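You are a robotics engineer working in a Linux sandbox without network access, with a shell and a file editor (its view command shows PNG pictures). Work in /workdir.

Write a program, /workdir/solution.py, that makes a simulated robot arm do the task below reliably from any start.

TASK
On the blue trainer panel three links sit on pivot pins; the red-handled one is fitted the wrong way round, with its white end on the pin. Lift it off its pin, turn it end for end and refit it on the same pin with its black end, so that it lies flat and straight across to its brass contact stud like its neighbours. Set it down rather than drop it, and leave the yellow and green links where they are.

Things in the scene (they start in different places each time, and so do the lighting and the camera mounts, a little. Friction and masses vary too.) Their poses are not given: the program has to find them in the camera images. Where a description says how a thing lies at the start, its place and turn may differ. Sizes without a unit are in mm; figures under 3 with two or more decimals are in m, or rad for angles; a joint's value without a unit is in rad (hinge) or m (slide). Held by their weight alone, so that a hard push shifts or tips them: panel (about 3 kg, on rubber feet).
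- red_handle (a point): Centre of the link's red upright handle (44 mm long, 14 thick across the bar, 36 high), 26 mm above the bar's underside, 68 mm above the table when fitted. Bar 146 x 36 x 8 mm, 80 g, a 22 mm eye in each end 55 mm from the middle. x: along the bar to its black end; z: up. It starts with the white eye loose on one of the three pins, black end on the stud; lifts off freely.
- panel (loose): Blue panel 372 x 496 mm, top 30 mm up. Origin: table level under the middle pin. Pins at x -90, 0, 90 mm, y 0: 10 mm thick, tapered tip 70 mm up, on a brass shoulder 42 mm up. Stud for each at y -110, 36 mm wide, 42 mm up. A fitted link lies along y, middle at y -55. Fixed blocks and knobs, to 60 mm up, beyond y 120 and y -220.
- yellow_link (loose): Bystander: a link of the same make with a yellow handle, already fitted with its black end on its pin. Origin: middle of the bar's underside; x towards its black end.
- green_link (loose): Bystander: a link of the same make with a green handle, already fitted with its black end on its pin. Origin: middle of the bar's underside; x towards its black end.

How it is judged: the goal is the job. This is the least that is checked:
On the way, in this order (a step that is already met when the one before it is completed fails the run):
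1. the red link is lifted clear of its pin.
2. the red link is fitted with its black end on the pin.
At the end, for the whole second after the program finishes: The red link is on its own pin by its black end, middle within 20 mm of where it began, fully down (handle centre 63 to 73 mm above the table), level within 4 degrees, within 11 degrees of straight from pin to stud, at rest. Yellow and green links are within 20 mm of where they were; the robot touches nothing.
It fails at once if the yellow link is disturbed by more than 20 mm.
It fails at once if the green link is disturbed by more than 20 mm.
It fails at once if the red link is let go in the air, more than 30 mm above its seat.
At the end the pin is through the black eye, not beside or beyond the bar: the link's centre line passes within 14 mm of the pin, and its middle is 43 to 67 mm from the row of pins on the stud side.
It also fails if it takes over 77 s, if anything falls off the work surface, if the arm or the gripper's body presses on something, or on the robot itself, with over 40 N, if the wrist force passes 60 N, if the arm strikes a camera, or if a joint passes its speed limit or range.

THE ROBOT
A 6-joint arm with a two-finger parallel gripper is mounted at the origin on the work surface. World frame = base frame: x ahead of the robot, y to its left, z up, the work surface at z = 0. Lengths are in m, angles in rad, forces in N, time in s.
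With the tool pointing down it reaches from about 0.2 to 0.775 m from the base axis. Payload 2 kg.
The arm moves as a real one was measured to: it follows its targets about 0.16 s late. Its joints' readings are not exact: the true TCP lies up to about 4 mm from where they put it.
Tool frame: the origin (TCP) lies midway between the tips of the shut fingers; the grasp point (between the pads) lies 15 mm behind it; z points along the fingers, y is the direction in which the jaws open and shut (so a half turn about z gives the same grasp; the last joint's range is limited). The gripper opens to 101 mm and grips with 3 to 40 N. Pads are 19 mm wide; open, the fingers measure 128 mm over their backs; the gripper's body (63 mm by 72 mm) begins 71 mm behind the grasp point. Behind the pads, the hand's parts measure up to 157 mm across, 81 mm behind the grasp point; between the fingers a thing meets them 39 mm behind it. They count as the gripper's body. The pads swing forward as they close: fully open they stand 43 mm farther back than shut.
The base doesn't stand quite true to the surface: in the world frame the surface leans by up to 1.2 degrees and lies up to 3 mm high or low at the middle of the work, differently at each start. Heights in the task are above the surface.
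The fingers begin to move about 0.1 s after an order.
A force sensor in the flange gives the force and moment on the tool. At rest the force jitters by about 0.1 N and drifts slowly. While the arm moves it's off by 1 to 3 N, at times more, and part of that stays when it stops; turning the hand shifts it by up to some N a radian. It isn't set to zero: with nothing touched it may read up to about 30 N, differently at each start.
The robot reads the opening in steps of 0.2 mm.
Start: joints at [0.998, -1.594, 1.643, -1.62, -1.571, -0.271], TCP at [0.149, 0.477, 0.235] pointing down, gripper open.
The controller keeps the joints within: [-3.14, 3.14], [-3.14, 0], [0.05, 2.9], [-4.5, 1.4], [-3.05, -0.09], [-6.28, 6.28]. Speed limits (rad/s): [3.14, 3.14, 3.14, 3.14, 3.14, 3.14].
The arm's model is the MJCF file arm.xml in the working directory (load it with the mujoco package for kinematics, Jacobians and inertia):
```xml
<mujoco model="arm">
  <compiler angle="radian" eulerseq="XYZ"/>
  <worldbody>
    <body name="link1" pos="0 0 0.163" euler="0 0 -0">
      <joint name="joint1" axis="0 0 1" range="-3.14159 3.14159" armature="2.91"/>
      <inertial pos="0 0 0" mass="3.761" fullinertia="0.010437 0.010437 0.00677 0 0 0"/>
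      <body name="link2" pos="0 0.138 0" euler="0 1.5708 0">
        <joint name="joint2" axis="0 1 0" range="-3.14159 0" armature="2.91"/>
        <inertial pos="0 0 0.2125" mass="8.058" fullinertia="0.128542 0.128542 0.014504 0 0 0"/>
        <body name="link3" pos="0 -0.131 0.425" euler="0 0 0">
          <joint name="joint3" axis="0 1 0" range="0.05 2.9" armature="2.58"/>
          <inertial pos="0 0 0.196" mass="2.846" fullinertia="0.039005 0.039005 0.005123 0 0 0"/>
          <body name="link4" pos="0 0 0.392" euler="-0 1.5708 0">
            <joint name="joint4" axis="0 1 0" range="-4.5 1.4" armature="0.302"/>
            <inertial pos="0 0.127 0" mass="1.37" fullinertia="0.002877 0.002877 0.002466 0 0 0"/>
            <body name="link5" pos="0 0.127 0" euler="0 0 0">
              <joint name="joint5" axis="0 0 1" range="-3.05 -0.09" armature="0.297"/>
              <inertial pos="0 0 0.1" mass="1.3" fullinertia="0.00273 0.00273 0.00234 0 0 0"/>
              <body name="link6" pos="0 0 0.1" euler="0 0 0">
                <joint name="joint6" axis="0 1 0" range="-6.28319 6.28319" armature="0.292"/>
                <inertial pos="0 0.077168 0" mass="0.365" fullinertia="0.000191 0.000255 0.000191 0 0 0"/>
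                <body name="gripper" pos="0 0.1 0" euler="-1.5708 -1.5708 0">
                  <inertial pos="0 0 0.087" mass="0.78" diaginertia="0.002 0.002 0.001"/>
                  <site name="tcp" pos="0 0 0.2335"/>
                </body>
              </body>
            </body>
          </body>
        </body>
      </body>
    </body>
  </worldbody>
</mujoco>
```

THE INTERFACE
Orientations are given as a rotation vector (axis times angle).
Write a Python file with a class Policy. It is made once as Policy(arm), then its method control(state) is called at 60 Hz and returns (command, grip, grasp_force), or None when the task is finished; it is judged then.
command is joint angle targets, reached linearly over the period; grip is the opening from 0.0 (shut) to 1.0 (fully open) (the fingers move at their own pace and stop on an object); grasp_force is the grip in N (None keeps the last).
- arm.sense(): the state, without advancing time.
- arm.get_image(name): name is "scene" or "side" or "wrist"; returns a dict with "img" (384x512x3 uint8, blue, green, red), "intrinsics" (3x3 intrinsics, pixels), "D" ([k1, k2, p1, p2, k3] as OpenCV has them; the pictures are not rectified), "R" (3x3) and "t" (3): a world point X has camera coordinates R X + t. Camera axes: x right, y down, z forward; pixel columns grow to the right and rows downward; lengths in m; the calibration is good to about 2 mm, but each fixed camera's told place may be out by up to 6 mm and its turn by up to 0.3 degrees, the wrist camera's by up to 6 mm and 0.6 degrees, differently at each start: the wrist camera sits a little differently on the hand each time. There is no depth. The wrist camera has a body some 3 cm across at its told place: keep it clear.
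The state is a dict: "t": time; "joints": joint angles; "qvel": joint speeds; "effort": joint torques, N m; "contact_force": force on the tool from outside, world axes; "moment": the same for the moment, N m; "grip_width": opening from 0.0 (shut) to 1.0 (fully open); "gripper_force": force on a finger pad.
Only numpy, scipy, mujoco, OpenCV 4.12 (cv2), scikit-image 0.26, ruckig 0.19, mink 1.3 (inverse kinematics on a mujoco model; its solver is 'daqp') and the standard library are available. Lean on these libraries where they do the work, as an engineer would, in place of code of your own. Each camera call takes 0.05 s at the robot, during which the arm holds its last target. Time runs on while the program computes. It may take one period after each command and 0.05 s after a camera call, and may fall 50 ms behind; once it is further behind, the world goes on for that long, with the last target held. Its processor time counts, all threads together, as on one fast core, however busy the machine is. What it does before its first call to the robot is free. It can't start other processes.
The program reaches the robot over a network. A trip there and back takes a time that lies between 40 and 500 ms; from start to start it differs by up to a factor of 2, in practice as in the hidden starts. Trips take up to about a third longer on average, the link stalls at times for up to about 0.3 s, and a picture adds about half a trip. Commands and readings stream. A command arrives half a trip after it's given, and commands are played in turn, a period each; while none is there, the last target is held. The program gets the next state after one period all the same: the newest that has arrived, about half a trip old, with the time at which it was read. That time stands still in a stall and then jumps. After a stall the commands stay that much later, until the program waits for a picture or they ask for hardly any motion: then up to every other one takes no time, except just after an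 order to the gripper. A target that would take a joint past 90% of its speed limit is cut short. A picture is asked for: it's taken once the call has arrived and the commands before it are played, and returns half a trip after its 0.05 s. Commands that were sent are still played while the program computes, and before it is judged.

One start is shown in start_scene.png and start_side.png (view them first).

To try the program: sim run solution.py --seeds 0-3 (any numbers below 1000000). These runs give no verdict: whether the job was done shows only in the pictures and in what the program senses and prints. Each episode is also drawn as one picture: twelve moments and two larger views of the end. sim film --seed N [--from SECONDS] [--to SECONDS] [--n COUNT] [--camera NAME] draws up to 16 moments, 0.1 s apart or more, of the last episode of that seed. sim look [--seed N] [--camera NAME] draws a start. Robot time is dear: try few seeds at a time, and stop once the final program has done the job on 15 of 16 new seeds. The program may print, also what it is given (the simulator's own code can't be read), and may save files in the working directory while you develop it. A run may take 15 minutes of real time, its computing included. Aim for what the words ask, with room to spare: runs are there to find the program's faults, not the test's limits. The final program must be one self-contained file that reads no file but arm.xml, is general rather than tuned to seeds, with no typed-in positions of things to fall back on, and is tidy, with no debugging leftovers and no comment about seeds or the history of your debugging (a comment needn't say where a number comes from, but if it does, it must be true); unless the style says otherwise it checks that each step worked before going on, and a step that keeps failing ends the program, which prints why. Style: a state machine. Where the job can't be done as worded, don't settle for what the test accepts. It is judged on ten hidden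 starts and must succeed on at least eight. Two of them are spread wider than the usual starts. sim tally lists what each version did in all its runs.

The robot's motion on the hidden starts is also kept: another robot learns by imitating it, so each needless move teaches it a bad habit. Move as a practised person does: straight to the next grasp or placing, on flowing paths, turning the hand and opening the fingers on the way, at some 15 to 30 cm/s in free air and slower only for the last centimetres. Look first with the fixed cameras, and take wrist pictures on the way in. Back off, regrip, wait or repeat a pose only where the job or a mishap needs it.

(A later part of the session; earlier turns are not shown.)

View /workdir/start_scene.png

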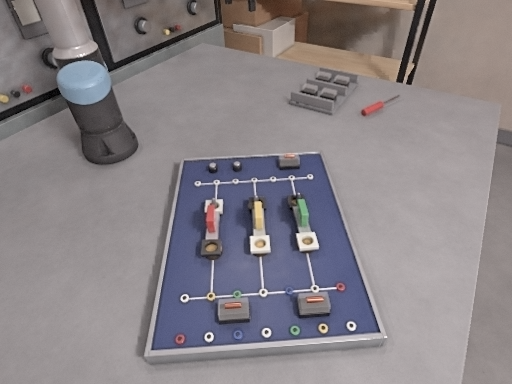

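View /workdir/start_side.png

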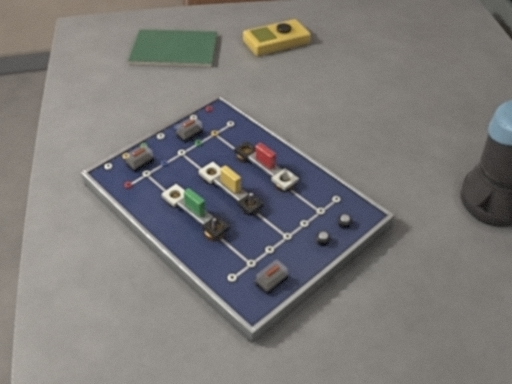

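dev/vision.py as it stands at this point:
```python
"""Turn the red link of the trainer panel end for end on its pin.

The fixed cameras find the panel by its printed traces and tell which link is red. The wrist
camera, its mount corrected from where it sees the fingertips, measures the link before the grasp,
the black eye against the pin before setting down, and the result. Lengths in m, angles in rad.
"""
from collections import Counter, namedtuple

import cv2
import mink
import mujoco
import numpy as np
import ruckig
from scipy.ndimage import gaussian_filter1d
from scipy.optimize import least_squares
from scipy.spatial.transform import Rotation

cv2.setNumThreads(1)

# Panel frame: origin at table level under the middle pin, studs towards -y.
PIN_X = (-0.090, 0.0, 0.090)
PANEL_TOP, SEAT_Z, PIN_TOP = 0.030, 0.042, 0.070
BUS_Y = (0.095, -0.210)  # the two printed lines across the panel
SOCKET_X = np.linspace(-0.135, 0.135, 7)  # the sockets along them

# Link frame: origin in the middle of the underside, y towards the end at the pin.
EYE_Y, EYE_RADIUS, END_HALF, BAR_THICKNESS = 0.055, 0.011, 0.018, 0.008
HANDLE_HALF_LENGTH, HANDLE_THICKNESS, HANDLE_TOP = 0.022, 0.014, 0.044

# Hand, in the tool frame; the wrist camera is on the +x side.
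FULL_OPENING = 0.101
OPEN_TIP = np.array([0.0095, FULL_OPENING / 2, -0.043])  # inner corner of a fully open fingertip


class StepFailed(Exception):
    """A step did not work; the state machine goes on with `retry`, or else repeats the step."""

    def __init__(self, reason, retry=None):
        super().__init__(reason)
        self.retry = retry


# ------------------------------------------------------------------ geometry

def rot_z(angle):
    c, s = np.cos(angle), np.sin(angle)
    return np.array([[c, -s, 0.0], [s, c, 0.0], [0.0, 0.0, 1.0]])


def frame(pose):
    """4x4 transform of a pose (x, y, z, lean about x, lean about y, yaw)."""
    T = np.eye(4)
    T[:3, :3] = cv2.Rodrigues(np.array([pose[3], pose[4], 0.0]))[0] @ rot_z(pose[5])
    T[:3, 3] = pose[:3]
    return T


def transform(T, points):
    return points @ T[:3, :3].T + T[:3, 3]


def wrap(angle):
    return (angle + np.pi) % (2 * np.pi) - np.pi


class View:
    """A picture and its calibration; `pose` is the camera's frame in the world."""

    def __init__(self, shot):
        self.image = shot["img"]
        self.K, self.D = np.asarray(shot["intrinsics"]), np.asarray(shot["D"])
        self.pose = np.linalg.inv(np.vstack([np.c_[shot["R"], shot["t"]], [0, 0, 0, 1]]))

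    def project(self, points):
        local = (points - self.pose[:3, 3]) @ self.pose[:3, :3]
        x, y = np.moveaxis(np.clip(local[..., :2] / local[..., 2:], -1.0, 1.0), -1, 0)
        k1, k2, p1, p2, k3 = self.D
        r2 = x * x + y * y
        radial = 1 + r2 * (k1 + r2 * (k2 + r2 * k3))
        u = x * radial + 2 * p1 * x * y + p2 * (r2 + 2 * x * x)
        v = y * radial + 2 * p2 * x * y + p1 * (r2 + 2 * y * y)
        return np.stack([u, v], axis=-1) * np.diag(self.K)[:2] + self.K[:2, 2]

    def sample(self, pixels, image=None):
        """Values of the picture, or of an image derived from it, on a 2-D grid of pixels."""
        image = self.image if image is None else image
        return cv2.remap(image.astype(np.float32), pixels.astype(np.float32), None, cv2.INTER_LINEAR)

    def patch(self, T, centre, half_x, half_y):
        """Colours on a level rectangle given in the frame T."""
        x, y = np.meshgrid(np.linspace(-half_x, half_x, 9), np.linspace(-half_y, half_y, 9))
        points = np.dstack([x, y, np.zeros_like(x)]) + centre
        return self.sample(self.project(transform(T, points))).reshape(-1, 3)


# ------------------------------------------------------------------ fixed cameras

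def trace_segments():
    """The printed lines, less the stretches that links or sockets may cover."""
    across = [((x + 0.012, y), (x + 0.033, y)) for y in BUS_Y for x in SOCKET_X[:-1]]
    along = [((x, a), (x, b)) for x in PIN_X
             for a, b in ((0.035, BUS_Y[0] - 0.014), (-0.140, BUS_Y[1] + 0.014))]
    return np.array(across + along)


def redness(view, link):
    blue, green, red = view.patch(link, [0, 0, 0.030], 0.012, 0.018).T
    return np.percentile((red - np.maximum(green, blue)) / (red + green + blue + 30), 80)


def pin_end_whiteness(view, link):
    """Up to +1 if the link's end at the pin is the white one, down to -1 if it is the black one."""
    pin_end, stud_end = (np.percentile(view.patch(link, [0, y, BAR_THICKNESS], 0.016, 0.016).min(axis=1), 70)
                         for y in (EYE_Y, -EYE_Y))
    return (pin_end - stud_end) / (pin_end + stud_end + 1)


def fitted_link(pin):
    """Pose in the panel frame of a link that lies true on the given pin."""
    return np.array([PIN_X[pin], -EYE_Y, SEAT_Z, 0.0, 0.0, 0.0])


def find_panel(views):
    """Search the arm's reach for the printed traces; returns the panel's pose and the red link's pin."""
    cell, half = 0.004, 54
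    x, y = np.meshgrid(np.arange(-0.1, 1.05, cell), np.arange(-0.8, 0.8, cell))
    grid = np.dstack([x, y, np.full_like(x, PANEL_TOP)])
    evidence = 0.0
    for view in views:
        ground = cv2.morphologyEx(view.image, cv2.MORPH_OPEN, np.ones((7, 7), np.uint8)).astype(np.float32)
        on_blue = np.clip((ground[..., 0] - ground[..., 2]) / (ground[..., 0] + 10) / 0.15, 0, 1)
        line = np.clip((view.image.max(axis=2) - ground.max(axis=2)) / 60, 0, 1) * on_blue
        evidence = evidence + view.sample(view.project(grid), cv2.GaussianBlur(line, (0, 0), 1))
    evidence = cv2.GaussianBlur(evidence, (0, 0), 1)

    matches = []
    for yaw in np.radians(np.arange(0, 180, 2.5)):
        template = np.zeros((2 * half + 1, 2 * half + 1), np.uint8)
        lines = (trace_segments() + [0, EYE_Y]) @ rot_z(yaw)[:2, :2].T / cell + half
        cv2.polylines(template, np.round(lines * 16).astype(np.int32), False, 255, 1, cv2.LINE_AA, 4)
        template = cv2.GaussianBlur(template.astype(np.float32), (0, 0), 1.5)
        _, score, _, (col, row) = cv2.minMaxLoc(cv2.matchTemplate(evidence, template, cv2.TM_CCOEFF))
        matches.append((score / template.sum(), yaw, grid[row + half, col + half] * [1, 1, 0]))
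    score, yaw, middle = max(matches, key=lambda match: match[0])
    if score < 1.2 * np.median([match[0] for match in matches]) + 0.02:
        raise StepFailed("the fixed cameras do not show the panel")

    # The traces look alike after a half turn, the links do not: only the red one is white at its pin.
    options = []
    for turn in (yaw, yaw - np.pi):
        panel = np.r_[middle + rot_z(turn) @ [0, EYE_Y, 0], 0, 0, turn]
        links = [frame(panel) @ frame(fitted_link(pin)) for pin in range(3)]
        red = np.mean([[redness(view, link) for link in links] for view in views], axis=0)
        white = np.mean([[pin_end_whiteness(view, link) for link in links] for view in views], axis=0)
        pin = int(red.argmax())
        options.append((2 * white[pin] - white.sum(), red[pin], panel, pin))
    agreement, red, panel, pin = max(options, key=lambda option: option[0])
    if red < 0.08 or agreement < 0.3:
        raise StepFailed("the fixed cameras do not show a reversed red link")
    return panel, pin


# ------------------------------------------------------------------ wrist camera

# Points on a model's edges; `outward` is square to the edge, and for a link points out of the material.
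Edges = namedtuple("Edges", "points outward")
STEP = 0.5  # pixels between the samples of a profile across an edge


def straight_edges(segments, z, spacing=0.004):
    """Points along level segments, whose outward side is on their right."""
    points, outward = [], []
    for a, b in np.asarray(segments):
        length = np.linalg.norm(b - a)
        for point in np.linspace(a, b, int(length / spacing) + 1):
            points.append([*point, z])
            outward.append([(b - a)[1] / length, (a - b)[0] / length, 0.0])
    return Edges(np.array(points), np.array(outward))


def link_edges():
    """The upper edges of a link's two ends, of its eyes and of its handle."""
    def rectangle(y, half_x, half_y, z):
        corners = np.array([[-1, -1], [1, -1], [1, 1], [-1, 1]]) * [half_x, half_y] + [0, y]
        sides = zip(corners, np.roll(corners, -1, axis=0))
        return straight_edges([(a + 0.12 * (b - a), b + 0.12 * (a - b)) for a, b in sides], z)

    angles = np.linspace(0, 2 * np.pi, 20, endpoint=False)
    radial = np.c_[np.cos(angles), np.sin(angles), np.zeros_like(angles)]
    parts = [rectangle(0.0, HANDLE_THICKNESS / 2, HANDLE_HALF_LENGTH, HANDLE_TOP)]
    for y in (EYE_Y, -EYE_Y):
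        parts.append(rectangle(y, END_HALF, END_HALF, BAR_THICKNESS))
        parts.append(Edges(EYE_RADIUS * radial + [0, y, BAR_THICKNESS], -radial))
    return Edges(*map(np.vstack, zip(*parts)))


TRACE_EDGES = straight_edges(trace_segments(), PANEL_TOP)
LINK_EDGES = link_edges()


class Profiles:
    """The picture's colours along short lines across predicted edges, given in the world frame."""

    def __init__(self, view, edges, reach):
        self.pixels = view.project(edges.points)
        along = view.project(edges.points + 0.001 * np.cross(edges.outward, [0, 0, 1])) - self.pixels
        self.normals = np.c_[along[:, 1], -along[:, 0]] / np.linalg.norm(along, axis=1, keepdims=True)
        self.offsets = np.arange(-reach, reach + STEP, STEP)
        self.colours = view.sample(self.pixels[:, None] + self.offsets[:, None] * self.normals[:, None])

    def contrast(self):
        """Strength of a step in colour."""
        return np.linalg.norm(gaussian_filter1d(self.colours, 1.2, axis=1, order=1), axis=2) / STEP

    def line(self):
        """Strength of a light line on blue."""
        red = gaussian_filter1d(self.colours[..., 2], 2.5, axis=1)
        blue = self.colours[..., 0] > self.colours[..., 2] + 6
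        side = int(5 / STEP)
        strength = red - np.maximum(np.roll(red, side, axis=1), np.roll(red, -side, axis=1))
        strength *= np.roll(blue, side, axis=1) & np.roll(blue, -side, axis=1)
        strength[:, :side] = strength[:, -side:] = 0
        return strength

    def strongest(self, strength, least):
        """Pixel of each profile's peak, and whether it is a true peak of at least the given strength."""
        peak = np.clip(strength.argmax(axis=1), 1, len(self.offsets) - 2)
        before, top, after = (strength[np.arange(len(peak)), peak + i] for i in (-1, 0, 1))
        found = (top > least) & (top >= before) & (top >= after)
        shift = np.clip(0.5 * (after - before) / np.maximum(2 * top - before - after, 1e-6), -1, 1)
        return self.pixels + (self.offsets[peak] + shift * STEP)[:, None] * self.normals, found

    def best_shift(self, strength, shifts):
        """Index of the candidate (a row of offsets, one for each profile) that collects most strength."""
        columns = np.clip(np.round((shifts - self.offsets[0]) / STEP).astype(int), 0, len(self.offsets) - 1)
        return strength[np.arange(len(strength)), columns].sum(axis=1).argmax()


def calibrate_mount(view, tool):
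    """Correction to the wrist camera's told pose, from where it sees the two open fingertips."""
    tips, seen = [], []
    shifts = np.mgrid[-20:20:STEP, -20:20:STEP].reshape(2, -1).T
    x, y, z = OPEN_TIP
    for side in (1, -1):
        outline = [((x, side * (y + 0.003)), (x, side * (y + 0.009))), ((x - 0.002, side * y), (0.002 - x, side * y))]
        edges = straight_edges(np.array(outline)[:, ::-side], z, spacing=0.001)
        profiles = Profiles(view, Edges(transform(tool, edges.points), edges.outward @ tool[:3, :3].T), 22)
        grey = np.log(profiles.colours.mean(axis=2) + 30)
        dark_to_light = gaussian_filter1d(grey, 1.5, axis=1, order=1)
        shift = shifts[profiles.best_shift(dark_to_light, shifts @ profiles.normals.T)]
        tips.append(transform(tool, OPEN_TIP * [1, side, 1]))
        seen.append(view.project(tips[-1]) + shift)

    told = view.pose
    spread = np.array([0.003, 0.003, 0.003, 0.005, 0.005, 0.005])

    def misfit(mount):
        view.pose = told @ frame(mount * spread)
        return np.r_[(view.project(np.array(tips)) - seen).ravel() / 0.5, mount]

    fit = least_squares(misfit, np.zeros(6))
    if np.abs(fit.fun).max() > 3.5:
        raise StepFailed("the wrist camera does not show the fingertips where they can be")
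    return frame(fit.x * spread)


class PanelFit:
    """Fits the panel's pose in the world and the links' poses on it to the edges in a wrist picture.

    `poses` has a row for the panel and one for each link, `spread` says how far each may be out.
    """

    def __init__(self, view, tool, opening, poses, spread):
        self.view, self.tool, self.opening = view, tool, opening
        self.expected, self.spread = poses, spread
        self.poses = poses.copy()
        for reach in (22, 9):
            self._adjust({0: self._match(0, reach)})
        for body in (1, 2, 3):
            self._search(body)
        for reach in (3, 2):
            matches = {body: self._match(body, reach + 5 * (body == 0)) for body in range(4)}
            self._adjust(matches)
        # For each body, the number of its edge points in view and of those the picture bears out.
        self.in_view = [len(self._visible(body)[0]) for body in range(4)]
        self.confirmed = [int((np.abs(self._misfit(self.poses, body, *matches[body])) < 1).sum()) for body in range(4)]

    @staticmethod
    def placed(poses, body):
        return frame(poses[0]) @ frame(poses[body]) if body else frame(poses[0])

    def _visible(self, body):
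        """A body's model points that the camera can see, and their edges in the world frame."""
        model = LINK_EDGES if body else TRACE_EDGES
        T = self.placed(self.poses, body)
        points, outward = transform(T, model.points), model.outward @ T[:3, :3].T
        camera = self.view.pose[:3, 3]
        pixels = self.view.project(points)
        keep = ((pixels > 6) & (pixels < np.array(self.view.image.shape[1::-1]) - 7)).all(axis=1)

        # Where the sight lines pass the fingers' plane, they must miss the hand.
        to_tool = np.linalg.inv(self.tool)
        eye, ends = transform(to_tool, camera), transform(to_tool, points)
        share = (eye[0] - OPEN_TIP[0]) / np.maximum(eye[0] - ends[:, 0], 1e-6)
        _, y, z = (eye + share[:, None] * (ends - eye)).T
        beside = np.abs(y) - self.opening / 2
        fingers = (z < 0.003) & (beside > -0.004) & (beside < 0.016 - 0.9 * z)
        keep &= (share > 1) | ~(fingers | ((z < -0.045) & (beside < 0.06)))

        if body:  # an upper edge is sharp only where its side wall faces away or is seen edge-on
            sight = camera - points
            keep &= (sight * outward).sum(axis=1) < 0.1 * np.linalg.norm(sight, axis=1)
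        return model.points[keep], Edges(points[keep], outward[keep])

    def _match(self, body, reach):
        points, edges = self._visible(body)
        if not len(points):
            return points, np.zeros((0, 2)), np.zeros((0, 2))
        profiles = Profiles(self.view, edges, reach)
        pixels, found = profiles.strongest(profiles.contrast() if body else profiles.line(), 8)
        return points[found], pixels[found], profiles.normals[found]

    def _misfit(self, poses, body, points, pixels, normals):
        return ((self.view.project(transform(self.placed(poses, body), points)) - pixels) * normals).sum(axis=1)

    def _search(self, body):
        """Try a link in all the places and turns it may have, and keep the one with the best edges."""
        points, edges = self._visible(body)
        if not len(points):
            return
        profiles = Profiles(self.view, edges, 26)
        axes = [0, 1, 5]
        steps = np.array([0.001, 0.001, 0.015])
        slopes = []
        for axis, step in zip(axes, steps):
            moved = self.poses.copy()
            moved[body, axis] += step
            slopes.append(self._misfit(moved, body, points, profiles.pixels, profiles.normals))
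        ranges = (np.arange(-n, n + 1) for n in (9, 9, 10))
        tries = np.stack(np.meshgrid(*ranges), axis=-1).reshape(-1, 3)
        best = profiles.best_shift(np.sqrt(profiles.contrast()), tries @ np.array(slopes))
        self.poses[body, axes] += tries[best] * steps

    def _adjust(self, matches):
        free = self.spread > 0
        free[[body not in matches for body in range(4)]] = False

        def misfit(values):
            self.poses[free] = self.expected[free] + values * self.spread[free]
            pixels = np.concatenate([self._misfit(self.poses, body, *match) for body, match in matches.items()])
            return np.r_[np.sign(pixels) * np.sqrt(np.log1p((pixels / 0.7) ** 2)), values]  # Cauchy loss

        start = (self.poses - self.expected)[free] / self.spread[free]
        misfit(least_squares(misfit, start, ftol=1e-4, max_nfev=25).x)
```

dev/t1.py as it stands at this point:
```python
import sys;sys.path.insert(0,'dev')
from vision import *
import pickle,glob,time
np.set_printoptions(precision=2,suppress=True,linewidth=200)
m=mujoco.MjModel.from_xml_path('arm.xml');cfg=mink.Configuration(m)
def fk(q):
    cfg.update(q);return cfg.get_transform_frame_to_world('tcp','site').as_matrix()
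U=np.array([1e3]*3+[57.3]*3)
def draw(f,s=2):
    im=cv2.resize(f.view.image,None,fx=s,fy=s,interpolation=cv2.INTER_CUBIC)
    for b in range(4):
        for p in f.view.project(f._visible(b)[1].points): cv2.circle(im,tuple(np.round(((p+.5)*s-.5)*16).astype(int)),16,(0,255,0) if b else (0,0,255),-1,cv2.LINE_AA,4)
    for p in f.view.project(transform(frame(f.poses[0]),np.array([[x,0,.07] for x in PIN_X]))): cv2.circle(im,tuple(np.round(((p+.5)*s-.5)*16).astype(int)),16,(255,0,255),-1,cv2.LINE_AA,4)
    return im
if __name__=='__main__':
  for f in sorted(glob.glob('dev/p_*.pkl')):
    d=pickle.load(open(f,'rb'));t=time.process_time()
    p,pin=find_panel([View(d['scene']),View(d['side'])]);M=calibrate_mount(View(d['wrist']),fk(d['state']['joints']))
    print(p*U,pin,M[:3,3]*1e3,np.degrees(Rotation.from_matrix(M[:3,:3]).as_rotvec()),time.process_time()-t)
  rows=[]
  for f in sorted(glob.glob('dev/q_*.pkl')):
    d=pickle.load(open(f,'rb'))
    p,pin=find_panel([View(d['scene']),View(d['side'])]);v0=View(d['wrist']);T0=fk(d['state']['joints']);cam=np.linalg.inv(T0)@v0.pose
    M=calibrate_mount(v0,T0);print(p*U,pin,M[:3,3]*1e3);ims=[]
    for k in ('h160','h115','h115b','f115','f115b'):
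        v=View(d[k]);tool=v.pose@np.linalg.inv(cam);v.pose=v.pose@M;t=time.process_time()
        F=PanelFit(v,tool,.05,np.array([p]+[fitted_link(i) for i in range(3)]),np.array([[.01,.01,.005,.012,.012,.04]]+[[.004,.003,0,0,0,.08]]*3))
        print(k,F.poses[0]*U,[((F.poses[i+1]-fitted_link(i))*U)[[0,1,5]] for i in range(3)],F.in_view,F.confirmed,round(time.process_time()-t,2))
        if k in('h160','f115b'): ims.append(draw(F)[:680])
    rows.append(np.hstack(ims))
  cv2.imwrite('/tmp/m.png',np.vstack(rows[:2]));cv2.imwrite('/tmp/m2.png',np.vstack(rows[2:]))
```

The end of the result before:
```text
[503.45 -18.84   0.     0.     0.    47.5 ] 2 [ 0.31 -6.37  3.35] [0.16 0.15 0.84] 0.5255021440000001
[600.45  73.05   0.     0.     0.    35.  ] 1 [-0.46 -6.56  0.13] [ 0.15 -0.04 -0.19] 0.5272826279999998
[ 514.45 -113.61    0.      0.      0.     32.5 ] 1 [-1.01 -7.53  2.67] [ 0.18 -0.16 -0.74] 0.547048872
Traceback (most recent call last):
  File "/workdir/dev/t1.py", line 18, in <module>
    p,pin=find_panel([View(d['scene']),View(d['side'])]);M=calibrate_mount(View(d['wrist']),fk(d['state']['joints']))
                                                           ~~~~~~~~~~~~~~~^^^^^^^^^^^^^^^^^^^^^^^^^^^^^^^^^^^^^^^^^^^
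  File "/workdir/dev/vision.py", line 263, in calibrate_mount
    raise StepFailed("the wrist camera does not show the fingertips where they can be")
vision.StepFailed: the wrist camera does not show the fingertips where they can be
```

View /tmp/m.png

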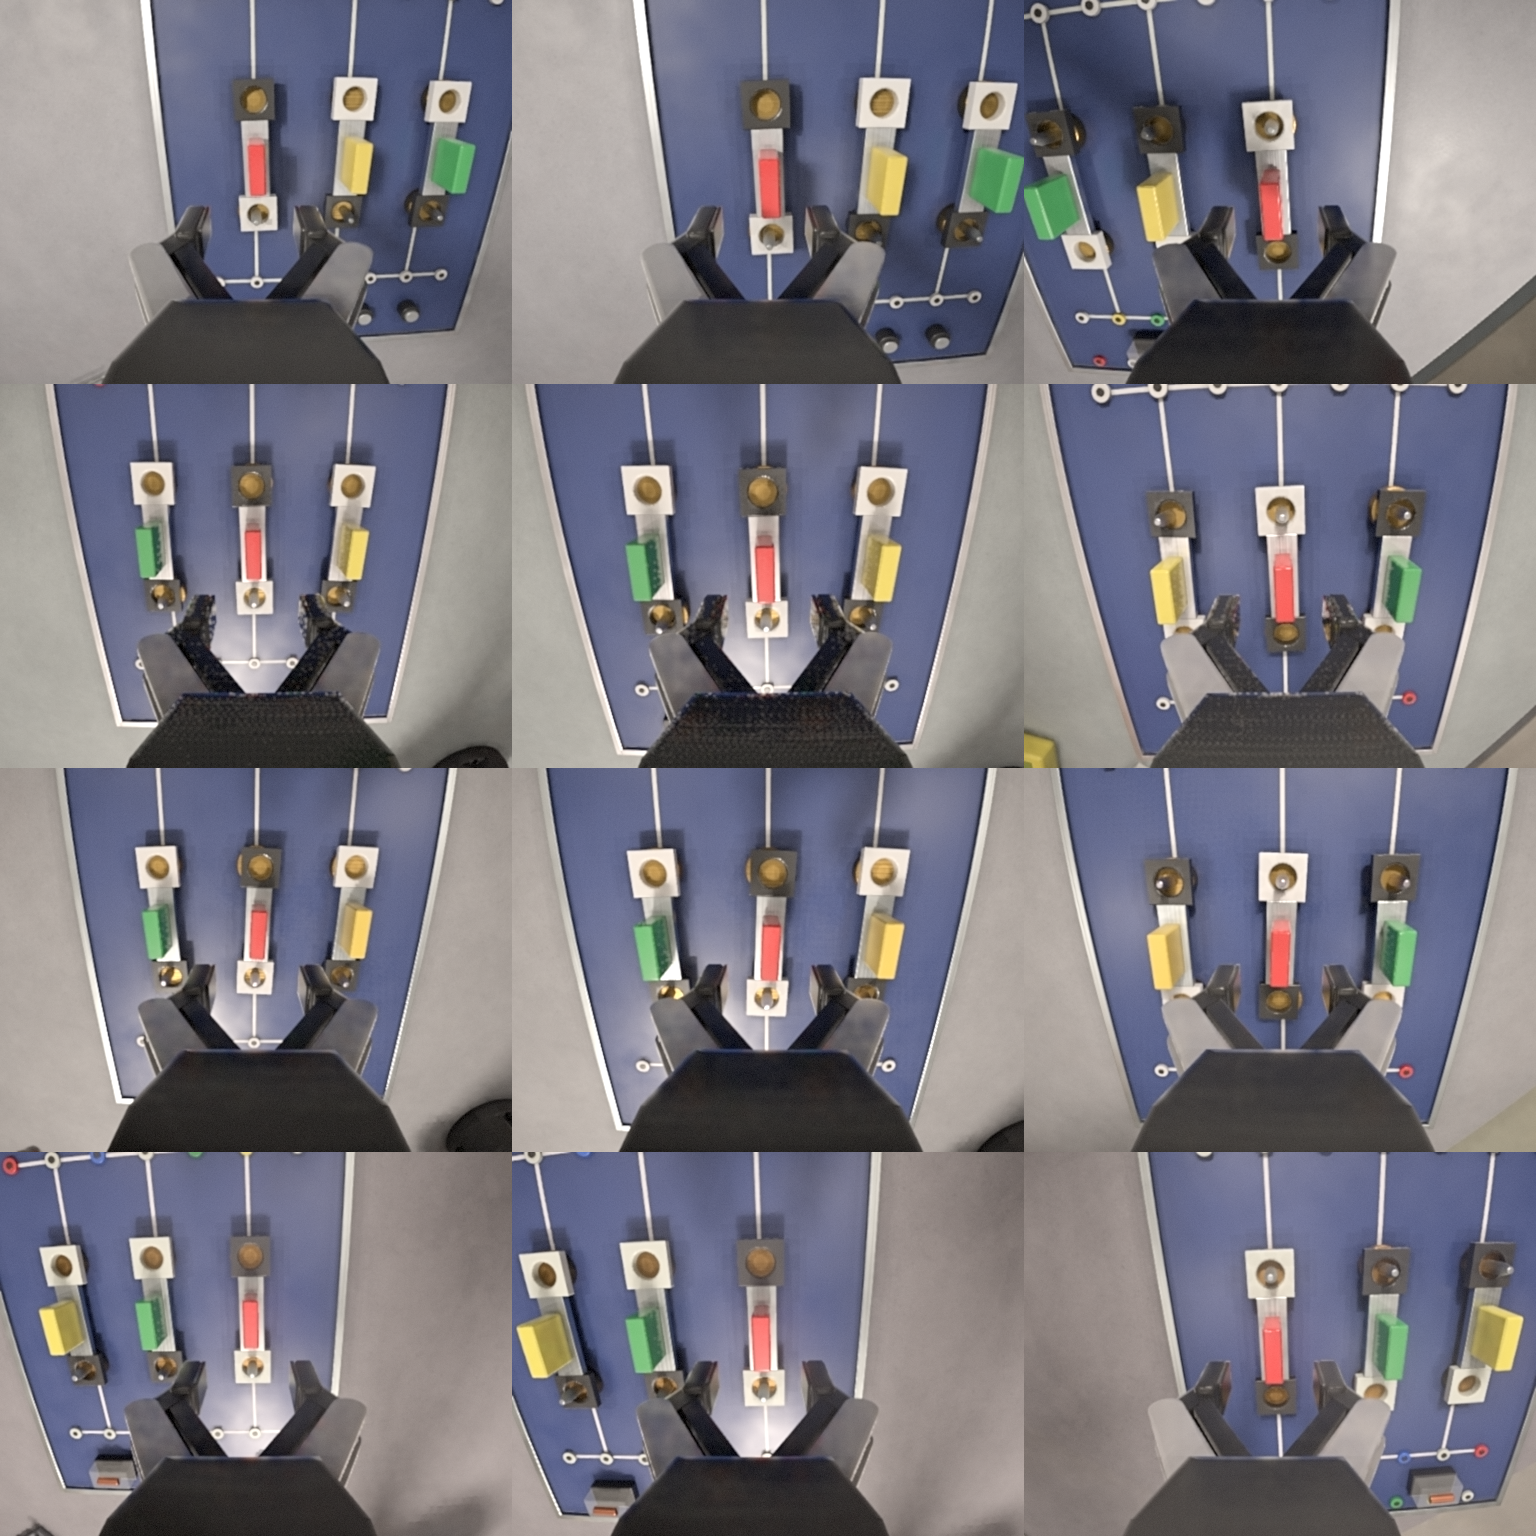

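```bash
cd /workdir; python - <<'E'
s=open('dev/vision.py').read()
s=s.replace("((x - 0.002, side * y), (0.002 - x, side * y))]","((0.002 - x, side * y), (x - 0.002, side * y))]").replace("[:, ::-side]","[:, ::side]")
open('dev/vision.py','w').write(s)
E
rm /tmp/m.png; OMP_NUM_THREADS=1 python dev/t1.py
```

View /tmp/m.png

```text
[503.45 -18.84   0.     0.     0.    47.5 ] 2 [ 0.44 -1.46  5.62] [0.05 0.03 0.09] 0.5239483309999999
[600.45  73.05   0.     0.     0.    35.  ] 1 [-0.46 -4.81  0.81] [ 0.12 -0.04 -0.19] 0.4666422200000002
[ 514.45 -113.61    0.      0.      0.     32.5 ] 1 [-1.17 -4.27  3.63] [0.11 0.01 0.28] 0.483314279
[586.95  79.55   0.     0.     0.    55.  ] 0 [ 4.14 -3.42  2.93] [0.09 0.16 0.29] 0.4876111459999999
[592.45  97.05   0.     0.     0.    35.  ] 0 [ 0.23  1.21 -0.74] [-0.03  0.04  0.28] 0.5260883360000004
[510.84  44.55   0.     0.     0.    42.5 ] 1 [-1.26 -2.33  6.65] [ 0.07 -0.01  0.18] 0.4827690880000004
[508.65  18.13   0.     0.     0.    40.  ] 1 [-1.05  3.47  1.74] [-0.08 -0.05 -0.19] 0.3262269809999996
[526.52 223.63   0.     0.     0.    37.5 ] 2 [ 1.93 -1.48  4.61] [0.05 0.08 0.19] 0.36342847600000017
[526.52 223.63   0.     0.     0.    37.5 ] 2 [ 1.93 -1.48  4.61]
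h160 [529.02 220.63   6.98   0.99  -0.34  38.45] [array([-0.29,  0.82, -0.28]), array([ 1.17, -0.58, -1.44]), array([-1.31, -0.54,  1.69])] [39, 69, 55, 101] [39, 64, 54, 84] 0.31
h115 [529.2  220.37   6.07   0.73  -0.44  38.46] [array([-0.68,  0.88, -0.01]), array([ 1.17, -0.68, -1.65]), array([-1.32, -0.55,  1.59])] [31, 60, 44, 83] [31, 58, 42, 66] 0.3
h115b [529.08 220.19   5.79   0.62  -0.44  38.54] [array([-0.83,  0.94,  0.25]), array([ 1.14, -0.66, -1.57]), array([-1.2 , -0.63,  1.44])] [31, 54, 44, 81] [31, 52, 42, 56] 0.25
f115 [531.6  218.6    5.67   0.51  -1.23  38.58] [array([ 0.29,  1.94, -0.24]), array([ 1.79,  0.13, -0.8 ]), array([-1.84, -0.22,  0.73])] [42, 41, 38, 58] [42, 34, 23, 52] 0.34
f115b [531.61 218.59   5.68   0.55  -1.26  38.54] [array([-0.02,  1.76, -0.1 ]), array([ 1.95, -0.16, -0.92]), array([-1.85, -0.11,  0.75])] [40, 42, 38, 58] [38, 32, 34, 52] 0.38
[ 514.45 -113.61    0.      0.      0.     32.5 ] 1 [-1.17 -4.27  3.63]
h160 [ 521.77 -118.14    1.88    0.39   -0.69   32.86] [array([ 1.38,  0.72, -2.65]), array([0.14, 1.21, 1.16]), array([ 0.97, -2.63, -0.76])] [41, 56, 98, 60] [41, 51, 84, 53] 0.5
h115 [ 521.87 -118.26    0.92    0.1    -0.83   32.74] [array([ 0.98,  0.68, -2.44]), array([-0.12,  0.96,  1.16]), array([ 1.01, -2.33, -0.85])] [33, 45, 85, 47] [33, 43, 74, 45] 0.37
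h115b [ 521.91 -118.2     1.22    0.18   -0.81   32.72] [array([ 1.07,  0.62, -2.49]), array([-0.17,  1.02,  1.43]), array([ 0.97, -2.34, -0.89])] [32, 45, 84, 46] [32, 43, 70, 44] 0.43
f115 [ 519.38 -118.7     2.34    0.31    0.22   32.94] [array([ 1.69,  0.36, -2.22]), array([-0.03,  0.58,  0.9 ]), array([-0.23, -1.56,  9.66])] [36, 39, 71, 34] [36, 25, 64, 13] 0.7
f115b [ 519.51 -118.84    2.53    0.17    0.09   32.95] [array([ 1.87,  0.5 , -2.11]), array([0.  , 0.62, 0.91]), array([-0.64, -1.76,  9.22])] [36, 39, 71, 33] [36, 25, 64, 15] 0.64
[508.65  18.13   0.     0.     0.    40.  ] 1 [-1.05  3.47  1.74]
h160 [511.28  18.14   0.3    0.53  -0.1   39.86] [array([-1.29, -1.46, -1.69]), array([-1.81,  0.86, -2.16]), array([-0.92,  0.45,  2.54])] [37, 49, 98, 48] [37, 46, 85, 42] 0.42
h115 [511.32  18.09  -0.81   0.34  -0.5   39.85] [array([-1.27, -1.53, -1.7 ]), array([-1.65,  0.99, -2.19]), array([-0.67,  0.38,  2.33])] [33, 41, 76, 41] [33, 42, 65, 40] 0.44
h115b [511.22  18.02  -0.36   0.35  -0.31  39.89] [array([-1.15, -1.48, -1.76]), array([-1.78,  0.97, -2.2 ]), array([-0.79,  0.35,  2.47])] [32, 41, 74, 41] [32, 41, 61, 40] 0.41
f115 [511.28  18.11  -0.05   0.94   0.01  39.72] [array([-1.46, -1.91, -1.4 ]), array([-1.88,  0.84, -2.26]), array([-0.78,  0.91,  1.36])] [32, 40, 71, 41] [32, 23, 62, 31] 0.27
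f115b [511.24  18.08   0.03   0.83  -0.02  39.65] [array([-1.28, -1.97, -1.26]), array([-1.86,  0.76, -2.24]), array([-0.8 ,  1.05,  1.48])] [32, 40, 70, 40] [32, 24, 61, 28] 0.25
[586.95  79.55   0.     0.     0.    55.  ] 0 [ 4.14 -3.42  2.93]
h160 [582.44  79.41  -0.48   0.19   0.65  56.8 ] [array([ 0.15, -3.9 , -0.66]), array([ 0.73, -6.36,  0.01]), array([-0.31, -3.91,  0.17])] [51, 98, 55, 68] [50, 83, 49, 62] 0.33
h115 [586.74  77.7   -0.73   0.27   0.59  56.54] [array([-0.36,  0.2 , -0.44]), array([ 0.33, -1.56,  0.24]), array([-1.17,  1.27,  0.72])] [39, 84, 43, 57] [39, 68, 43, 51] 0.34
h115b [587.14  77.74  -1.43   0.11   0.36  56.46] [array([-0.54,  0.08, -0.37]), array([ 0.4 , -1.55,  0.16]), array([-0.79,  1.37,  0.41])] [39, 82, 42, 52] [39, 68, 42, 49] 0.37
f115 [587.42  77.54  -0.7   -0.02   0.19  56.43] [array([-0.35, -0.09, -0.22]), array([-0.12, -1.56, -0.31]), array([-1.15,  1.5 ,  0.5 ])] [36, 74, 41, 64] [36, 65, 31, 53] 0.32
f115b [587.46  77.6   -0.72   0.03   0.08  56.45] [array([-0.32, -0.12, -0.17]), array([-0.14, -1.61, -0.54]), array([-1.31,  1.59,  0.47])] [36, 73, 41, 63] [36, 67, 33, 55] 0.35
```

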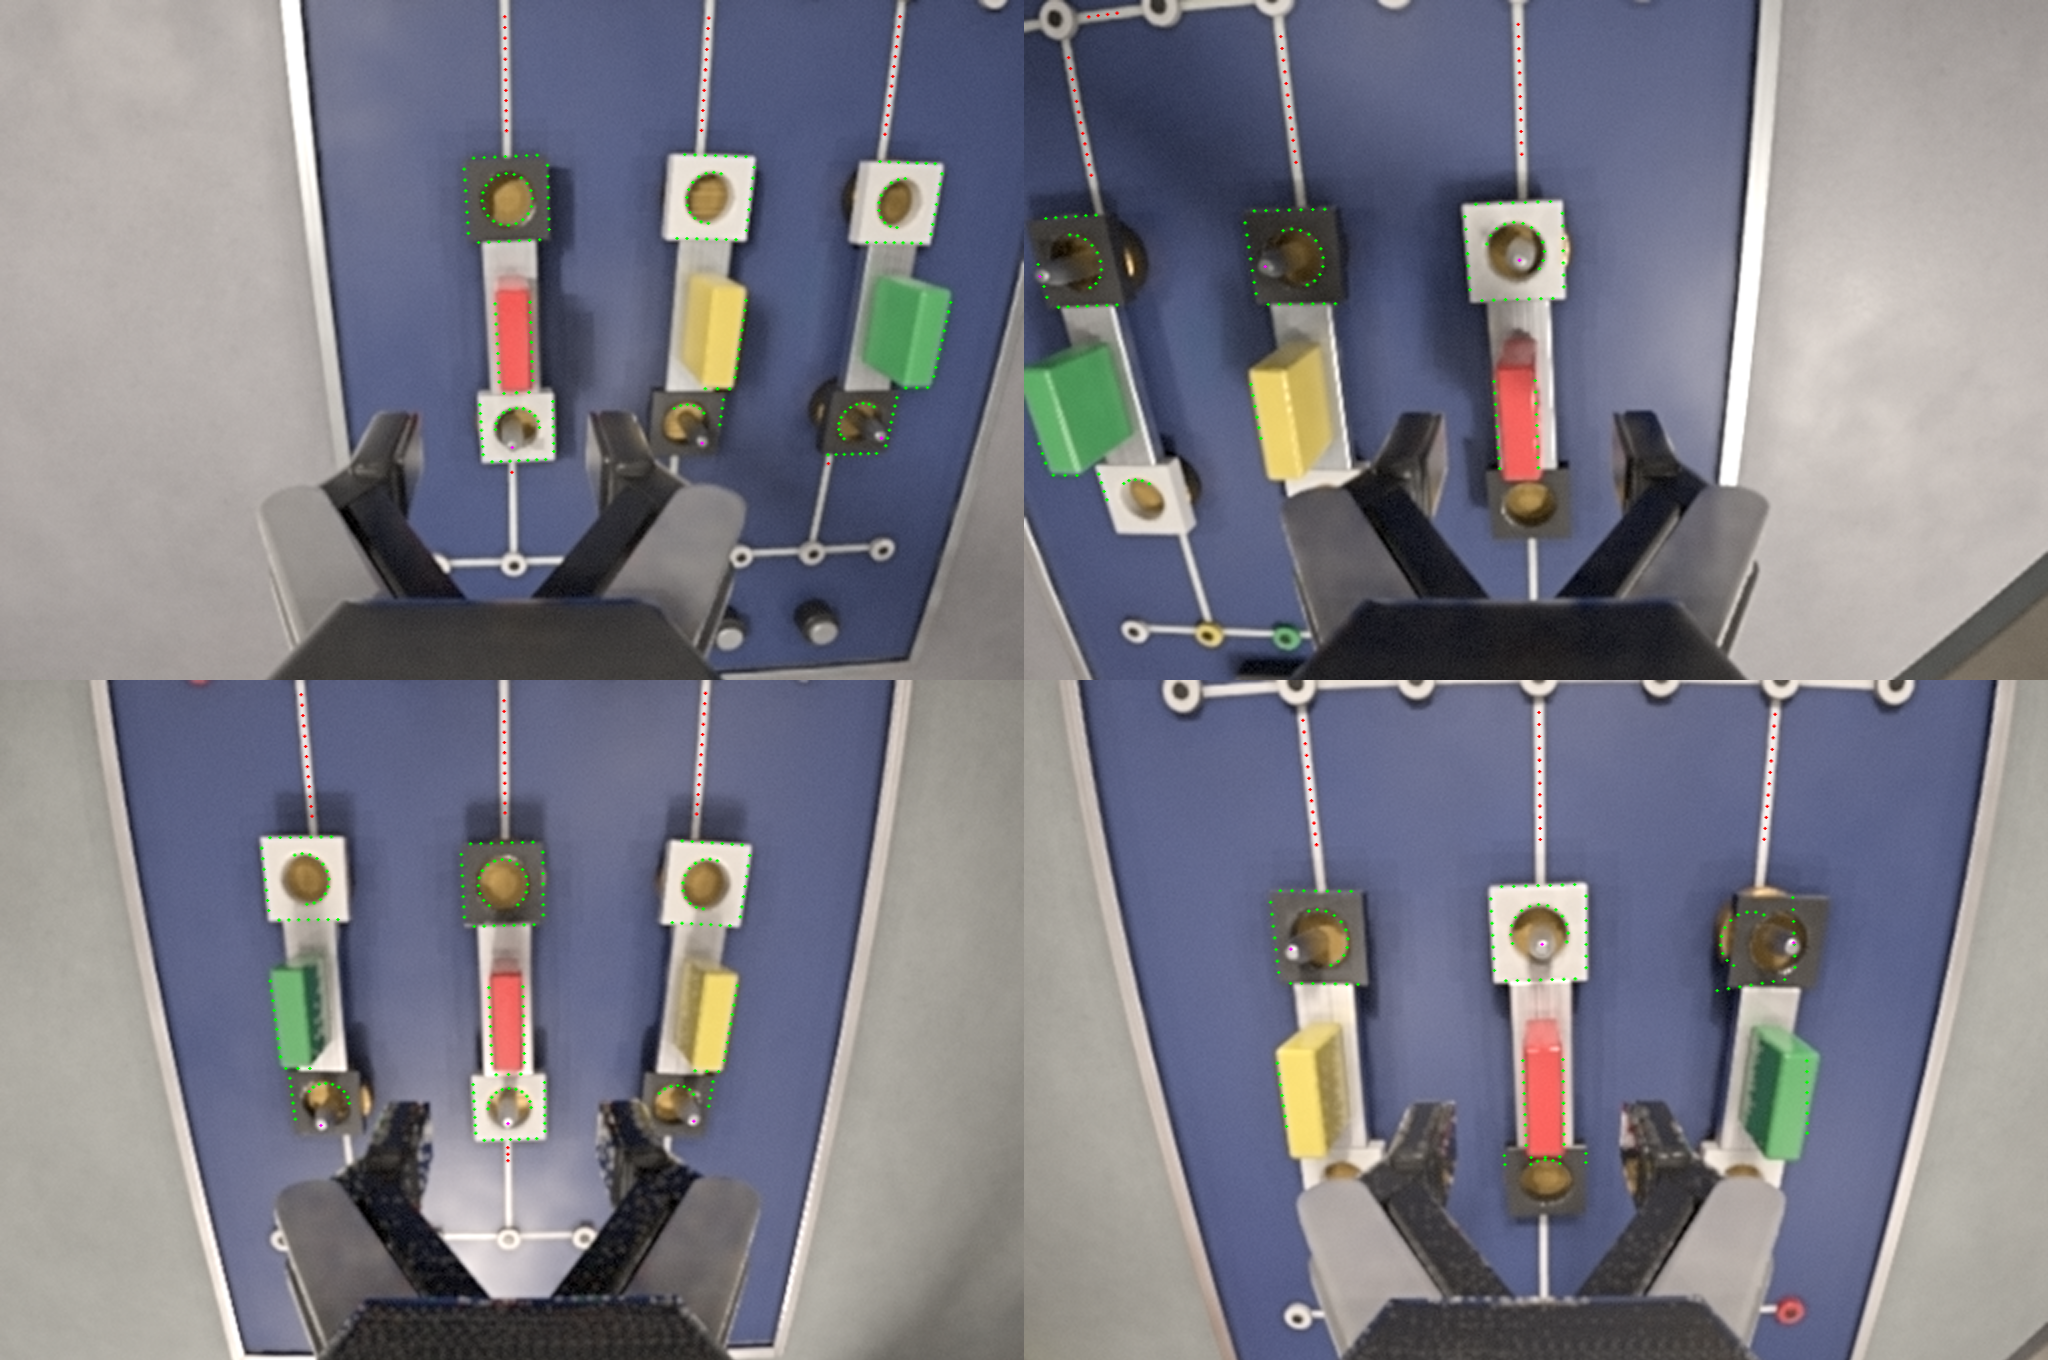

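```bash
cd /workdir; python - <<'E'
s=open('dev/vision.py').read()
a=s.index("        beside = np.abs(y) - self.opening / 2"); b=s.index("        if body:  # an upper")
s=s[:a]+"""        inner = np.minimum(self.opening / 2 - 0.004, 0.7 * (z + 0.092))
        outer = self.opening / 2 + np.minimum(0.014 - 0.5 * z, 0.038)
        fingers = (z < 0.003) & (np.abs(y) > inner) & (np.abs(y) < outer)
        keep &= (share > 1) | ~(fingers | (z < -0.088))

"""+s[b:]
s=s.replace("""    def best_shift(self, strength, shifts):
        \"\"\"Index of the candidate (a row of offsets, one for each profile) that collects most strength.\"\"\"""","""    def collect(self, strength, shifts):
        \"\"\"Mean strength at each candidate's shifts (a row with one offset for each profile).\"\"\"""")
s=s.replace("columns].sum(axis=1).argmax()","columns].mean(axis=1)")
s=s.replace("shifts[profiles.best_shift(dark_to_light, shifts @ profiles.normals.T)]","shifts[profiles.collect(dark_to_light, shifts @ profiles.normals.T).argmax()]")
s=s.replace("""        best = profiles.best_shift(np.sqrt(profiles.contrast()), tries @ np.array(slopes))
        self.poses[body, axes] += tries[best] * steps
""","""        score = profiles.collect(np.sqrt(profiles.contrast()), tries @ np.array(slopes))
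        unlikely = ((tries * steps / self.spread[body, axes]) ** 2).sum(axis=1)
        self.poses[body, axes] += tries[(np.log(score) - 0.02 * unlikely).argmax()] * steps
""")
s=s.replace("""    parts = [rectangle(0.0, HANDLE_THICKNESS / 2, HANDLE_HALF_LENGTH, HANDLE_TOP)]
""","""    parts = [rectangle(0.0, HANDLE_THICKNESS / 2, HANDLE_HALF_LENGTH, HANDLE_TOP)]
""")
s=s.replace("OPEN_TIP = np.array([0.0095, FULL_OPENING / 2, -0.043])","OPEN_TIP = np.array([0.0095, 0.0513, -0.043])")
open('dev/vision.py','w').write(s)
t=open('dev/t1.py').read()
t=t.replace("        if k in(","        print('      tip err',tiperr(F))\n        if k in(").replace("if __name__",'''def tiperr(F):
    out=[];T=frame(F.poses[0]);g=cv2.GaussianBlur(F.view.image.min(2).astype(np.float32),(0,0),1);g=g-cv2.GaussianBlur(g,(0,0),2.5)
    X,Y=np.meshgrid(np.arange(-.004,.004,.0001),np.arange(-.004,.004,.0001))
    for x in PIN_X:
        a=cv2.GaussianBlur(F.view.sample(F.view.project(transform(T,np.dstack([X+x,Y,0*X+.069]))),g),(0,0),5);k=np.unravel_index(a.argmax(),a.shape);out.append([X[k]*1e3,Y[k]*1e3,a.max()])
    return np.round(out,1).tolist()
if __name__''').replace("sorted(glob.glob('dev/p_*.pkl'))","[]").replace("'h115','h115b','f115',","'h115b',")
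open('dev/t1.py','w').write(t)
E
rm /tmp/m.png; OMP_NUM_THREADS=1 python dev/t1.py
```

View /tmp/m2.png

```text
[526.52 223.63   0.     0.     0.    37.5 ] 2 [ 1.96 -1.77  2.5 ]
h160 [529.79 219.36   8.72   0.97  -0.48  38.53] [array([-0.22,  1.33, -0.29]), array([ 1.29, -0.24, -1.38]), array([-1.12, -0.36,  1.6 ])] [76, 69, 60, 101] [76, 64, 58, 85] 0.34
      tip err [[0.9, -0.3, 50.0], [0.3, -0.2, 46.8], [-4.0, 3.9, 17.2]]
h115b [529.63 219.59   8.44   0.88  -0.35  38.51] [array([-0.4 ,  0.87, -0.07]), array([ 1.38, -0.71, -1.61]), array([-1.15, -0.61,  1.42])] [55, 59, 52, 96] [55, 56, 47, 71] 0.36
      tip err [[0.9, -0.6, 45.2], [0.2, -0.8, 25.6], [-4.0, 3.9, 26.3]]
f115b [530.92 219.42   7.24   0.54  -1.12  38.57] [array([ 0.01,  1.66, -0.46]), array([ 1.61, -0.2 , -1.13]), array([-1.49, -0.1 ,  1.4 ])] [55, 59, 41, 93] [52, 50, 36, 78] 0.42
      tip err [[1.3, -0.2, 44.3], [1.0, -0.8, 25.9], [1.3, -1.3, 42.0]]
[ 514.45 -113.61    0.      0.      0.     32.5 ] 1 [-1.18 -4.59  1.51]
h160 [ 522.04 -118.47    3.63    0.32   -0.67   32.84] [array([ 1.26, -0.  , -2.53]), array([0.04, 0.52, 1.19]), array([ 0.87, -3.27, -0.65])] [62, 59, 98, 65] [45, 54, 84, 55] 0.36
      tip err [[-0.0, -0.3, 62.1], [-0.2, -1.2, 49.7], [-0.0, -0.4, 65.6]]
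h115b [ 519.46 -115.87    4.58    0.59   -0.41   32.99] [array([ 1.84, -2.95, -2.8 ]), array([ 0.26, -2.79,  1.14]), array([ 1.  ,  5.28, -0.25])] [47, 49, 95, 47] [35, 45, 79, 21] 0.37
      tip err [[1.0, -4.0, 55.8], [0.4, -4.0, 34.8], [-0.2, -4.0, 66.2]]
f115b [ 519.17 -118.53    4.29    0.12    0.18   32.86] [array([ 1.91,  1.07, -2.04]), array([0.09, 1.18, 1.05]), array([ 0.83, -2.87, -2.24])] [48, 43, 94, 42] [47, 29, 81, 34] 0.42
      tip err [[0.4, -0.1, 58.7], [0.2, 0.6, 43.1], [-0.3, 0.7, 64.3]]
[508.65  18.13   0.     0.     0.    40.  ] 1 [-1.06  3.25 -0.41]
h160 [512.88  17.05   2.78   0.69   0.    39.69] [array([-1.55, -0.73, -1.47]), array([-2.11,  1.92, -1.99]), array([-1.36,  1.79,  2.75])] [53, 55, 101, 55] [47, 52, 90, 46] 0.33
      tip err [[0.7, 0.1, 64.9], [-0.1, 0.1, 47.9], [-0.5, 0.4, 80.6]]
h115b [512.18  18.01   2.55   0.66  -0.03  39.64] [array([-1.43, -1.93, -1.59]), array([-2.25,  0.95, -1.99]), array([-1.51,  0.68,  2.93])] [42, 46, 96, 45] [34, 46, 82, 43] 0.33
      tip err [[1.5, 1.5, 1.3], [-0.2, -1.1, 40.3], [-0.3, 2.0, 2.1]]
f115b [510.69  18.82   1.92   0.83  -0.1   39.71] [array([-1.4 , -1.77, -1.47]), array([-1.85,  0.65, -2.12]), array([-0.84,  0.99,  1.51])] [41, 44, 94, 44] [40, 27, 83, 31] 0.37
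      tip err [[0.6, -0.6, 73.9], [0.5, 0.3, 46.7], [-0.0, 0.2, 68.8]]
[586.95  79.55   0.     0.     0.    55.  ] 0 [ 4.21 -3.74  0.8 ]
h160 [583.34  79.52   1.12   0.2    0.57  56.59] [array([-0.23, -4.6 , -0.44]), array([ 0.5 , -6.77,  0.07]), array([-0.6 , -4.01,  0.3 ])] [77, 98, 58, 69] [57, 83, 53, 66] 0.42
      tip err [[0.6, -4.0, 37.0], [0.4, -4.0, 63.0], [-0.3, -4.0, 55.0]]
h115b [588.4   77.34   0.16  -0.24   0.3   56.23] [array([-1.09, -0.26, -0.18]), array([-0.12, -1.59,  0.33]), array([-0.85,  1.62,  0.36])] [58, 94, 47, 64] [46, 76, 46, 59] 0.42
      tip err [[-0.5, 0.9, 36.5], [-2.5, -3.3, 7.0], [-0.6, 2.0, 53.3]]
f115b [586.71  78.17   1.05  -0.02   0.17  56.42] [array([-0.39, -0.13, -0.18]), array([ 0.02, -1.39, -0.15]), array([-1.2 ,  1.48,  0.64])] [62, 93, 47, 68] [60, 75, 38, 56] 0.38
      tip err [[0.2, 1.0, 38.7], [-0.0, 1.1, 53.3], [-0.7, 1.3, 46.2]]
```

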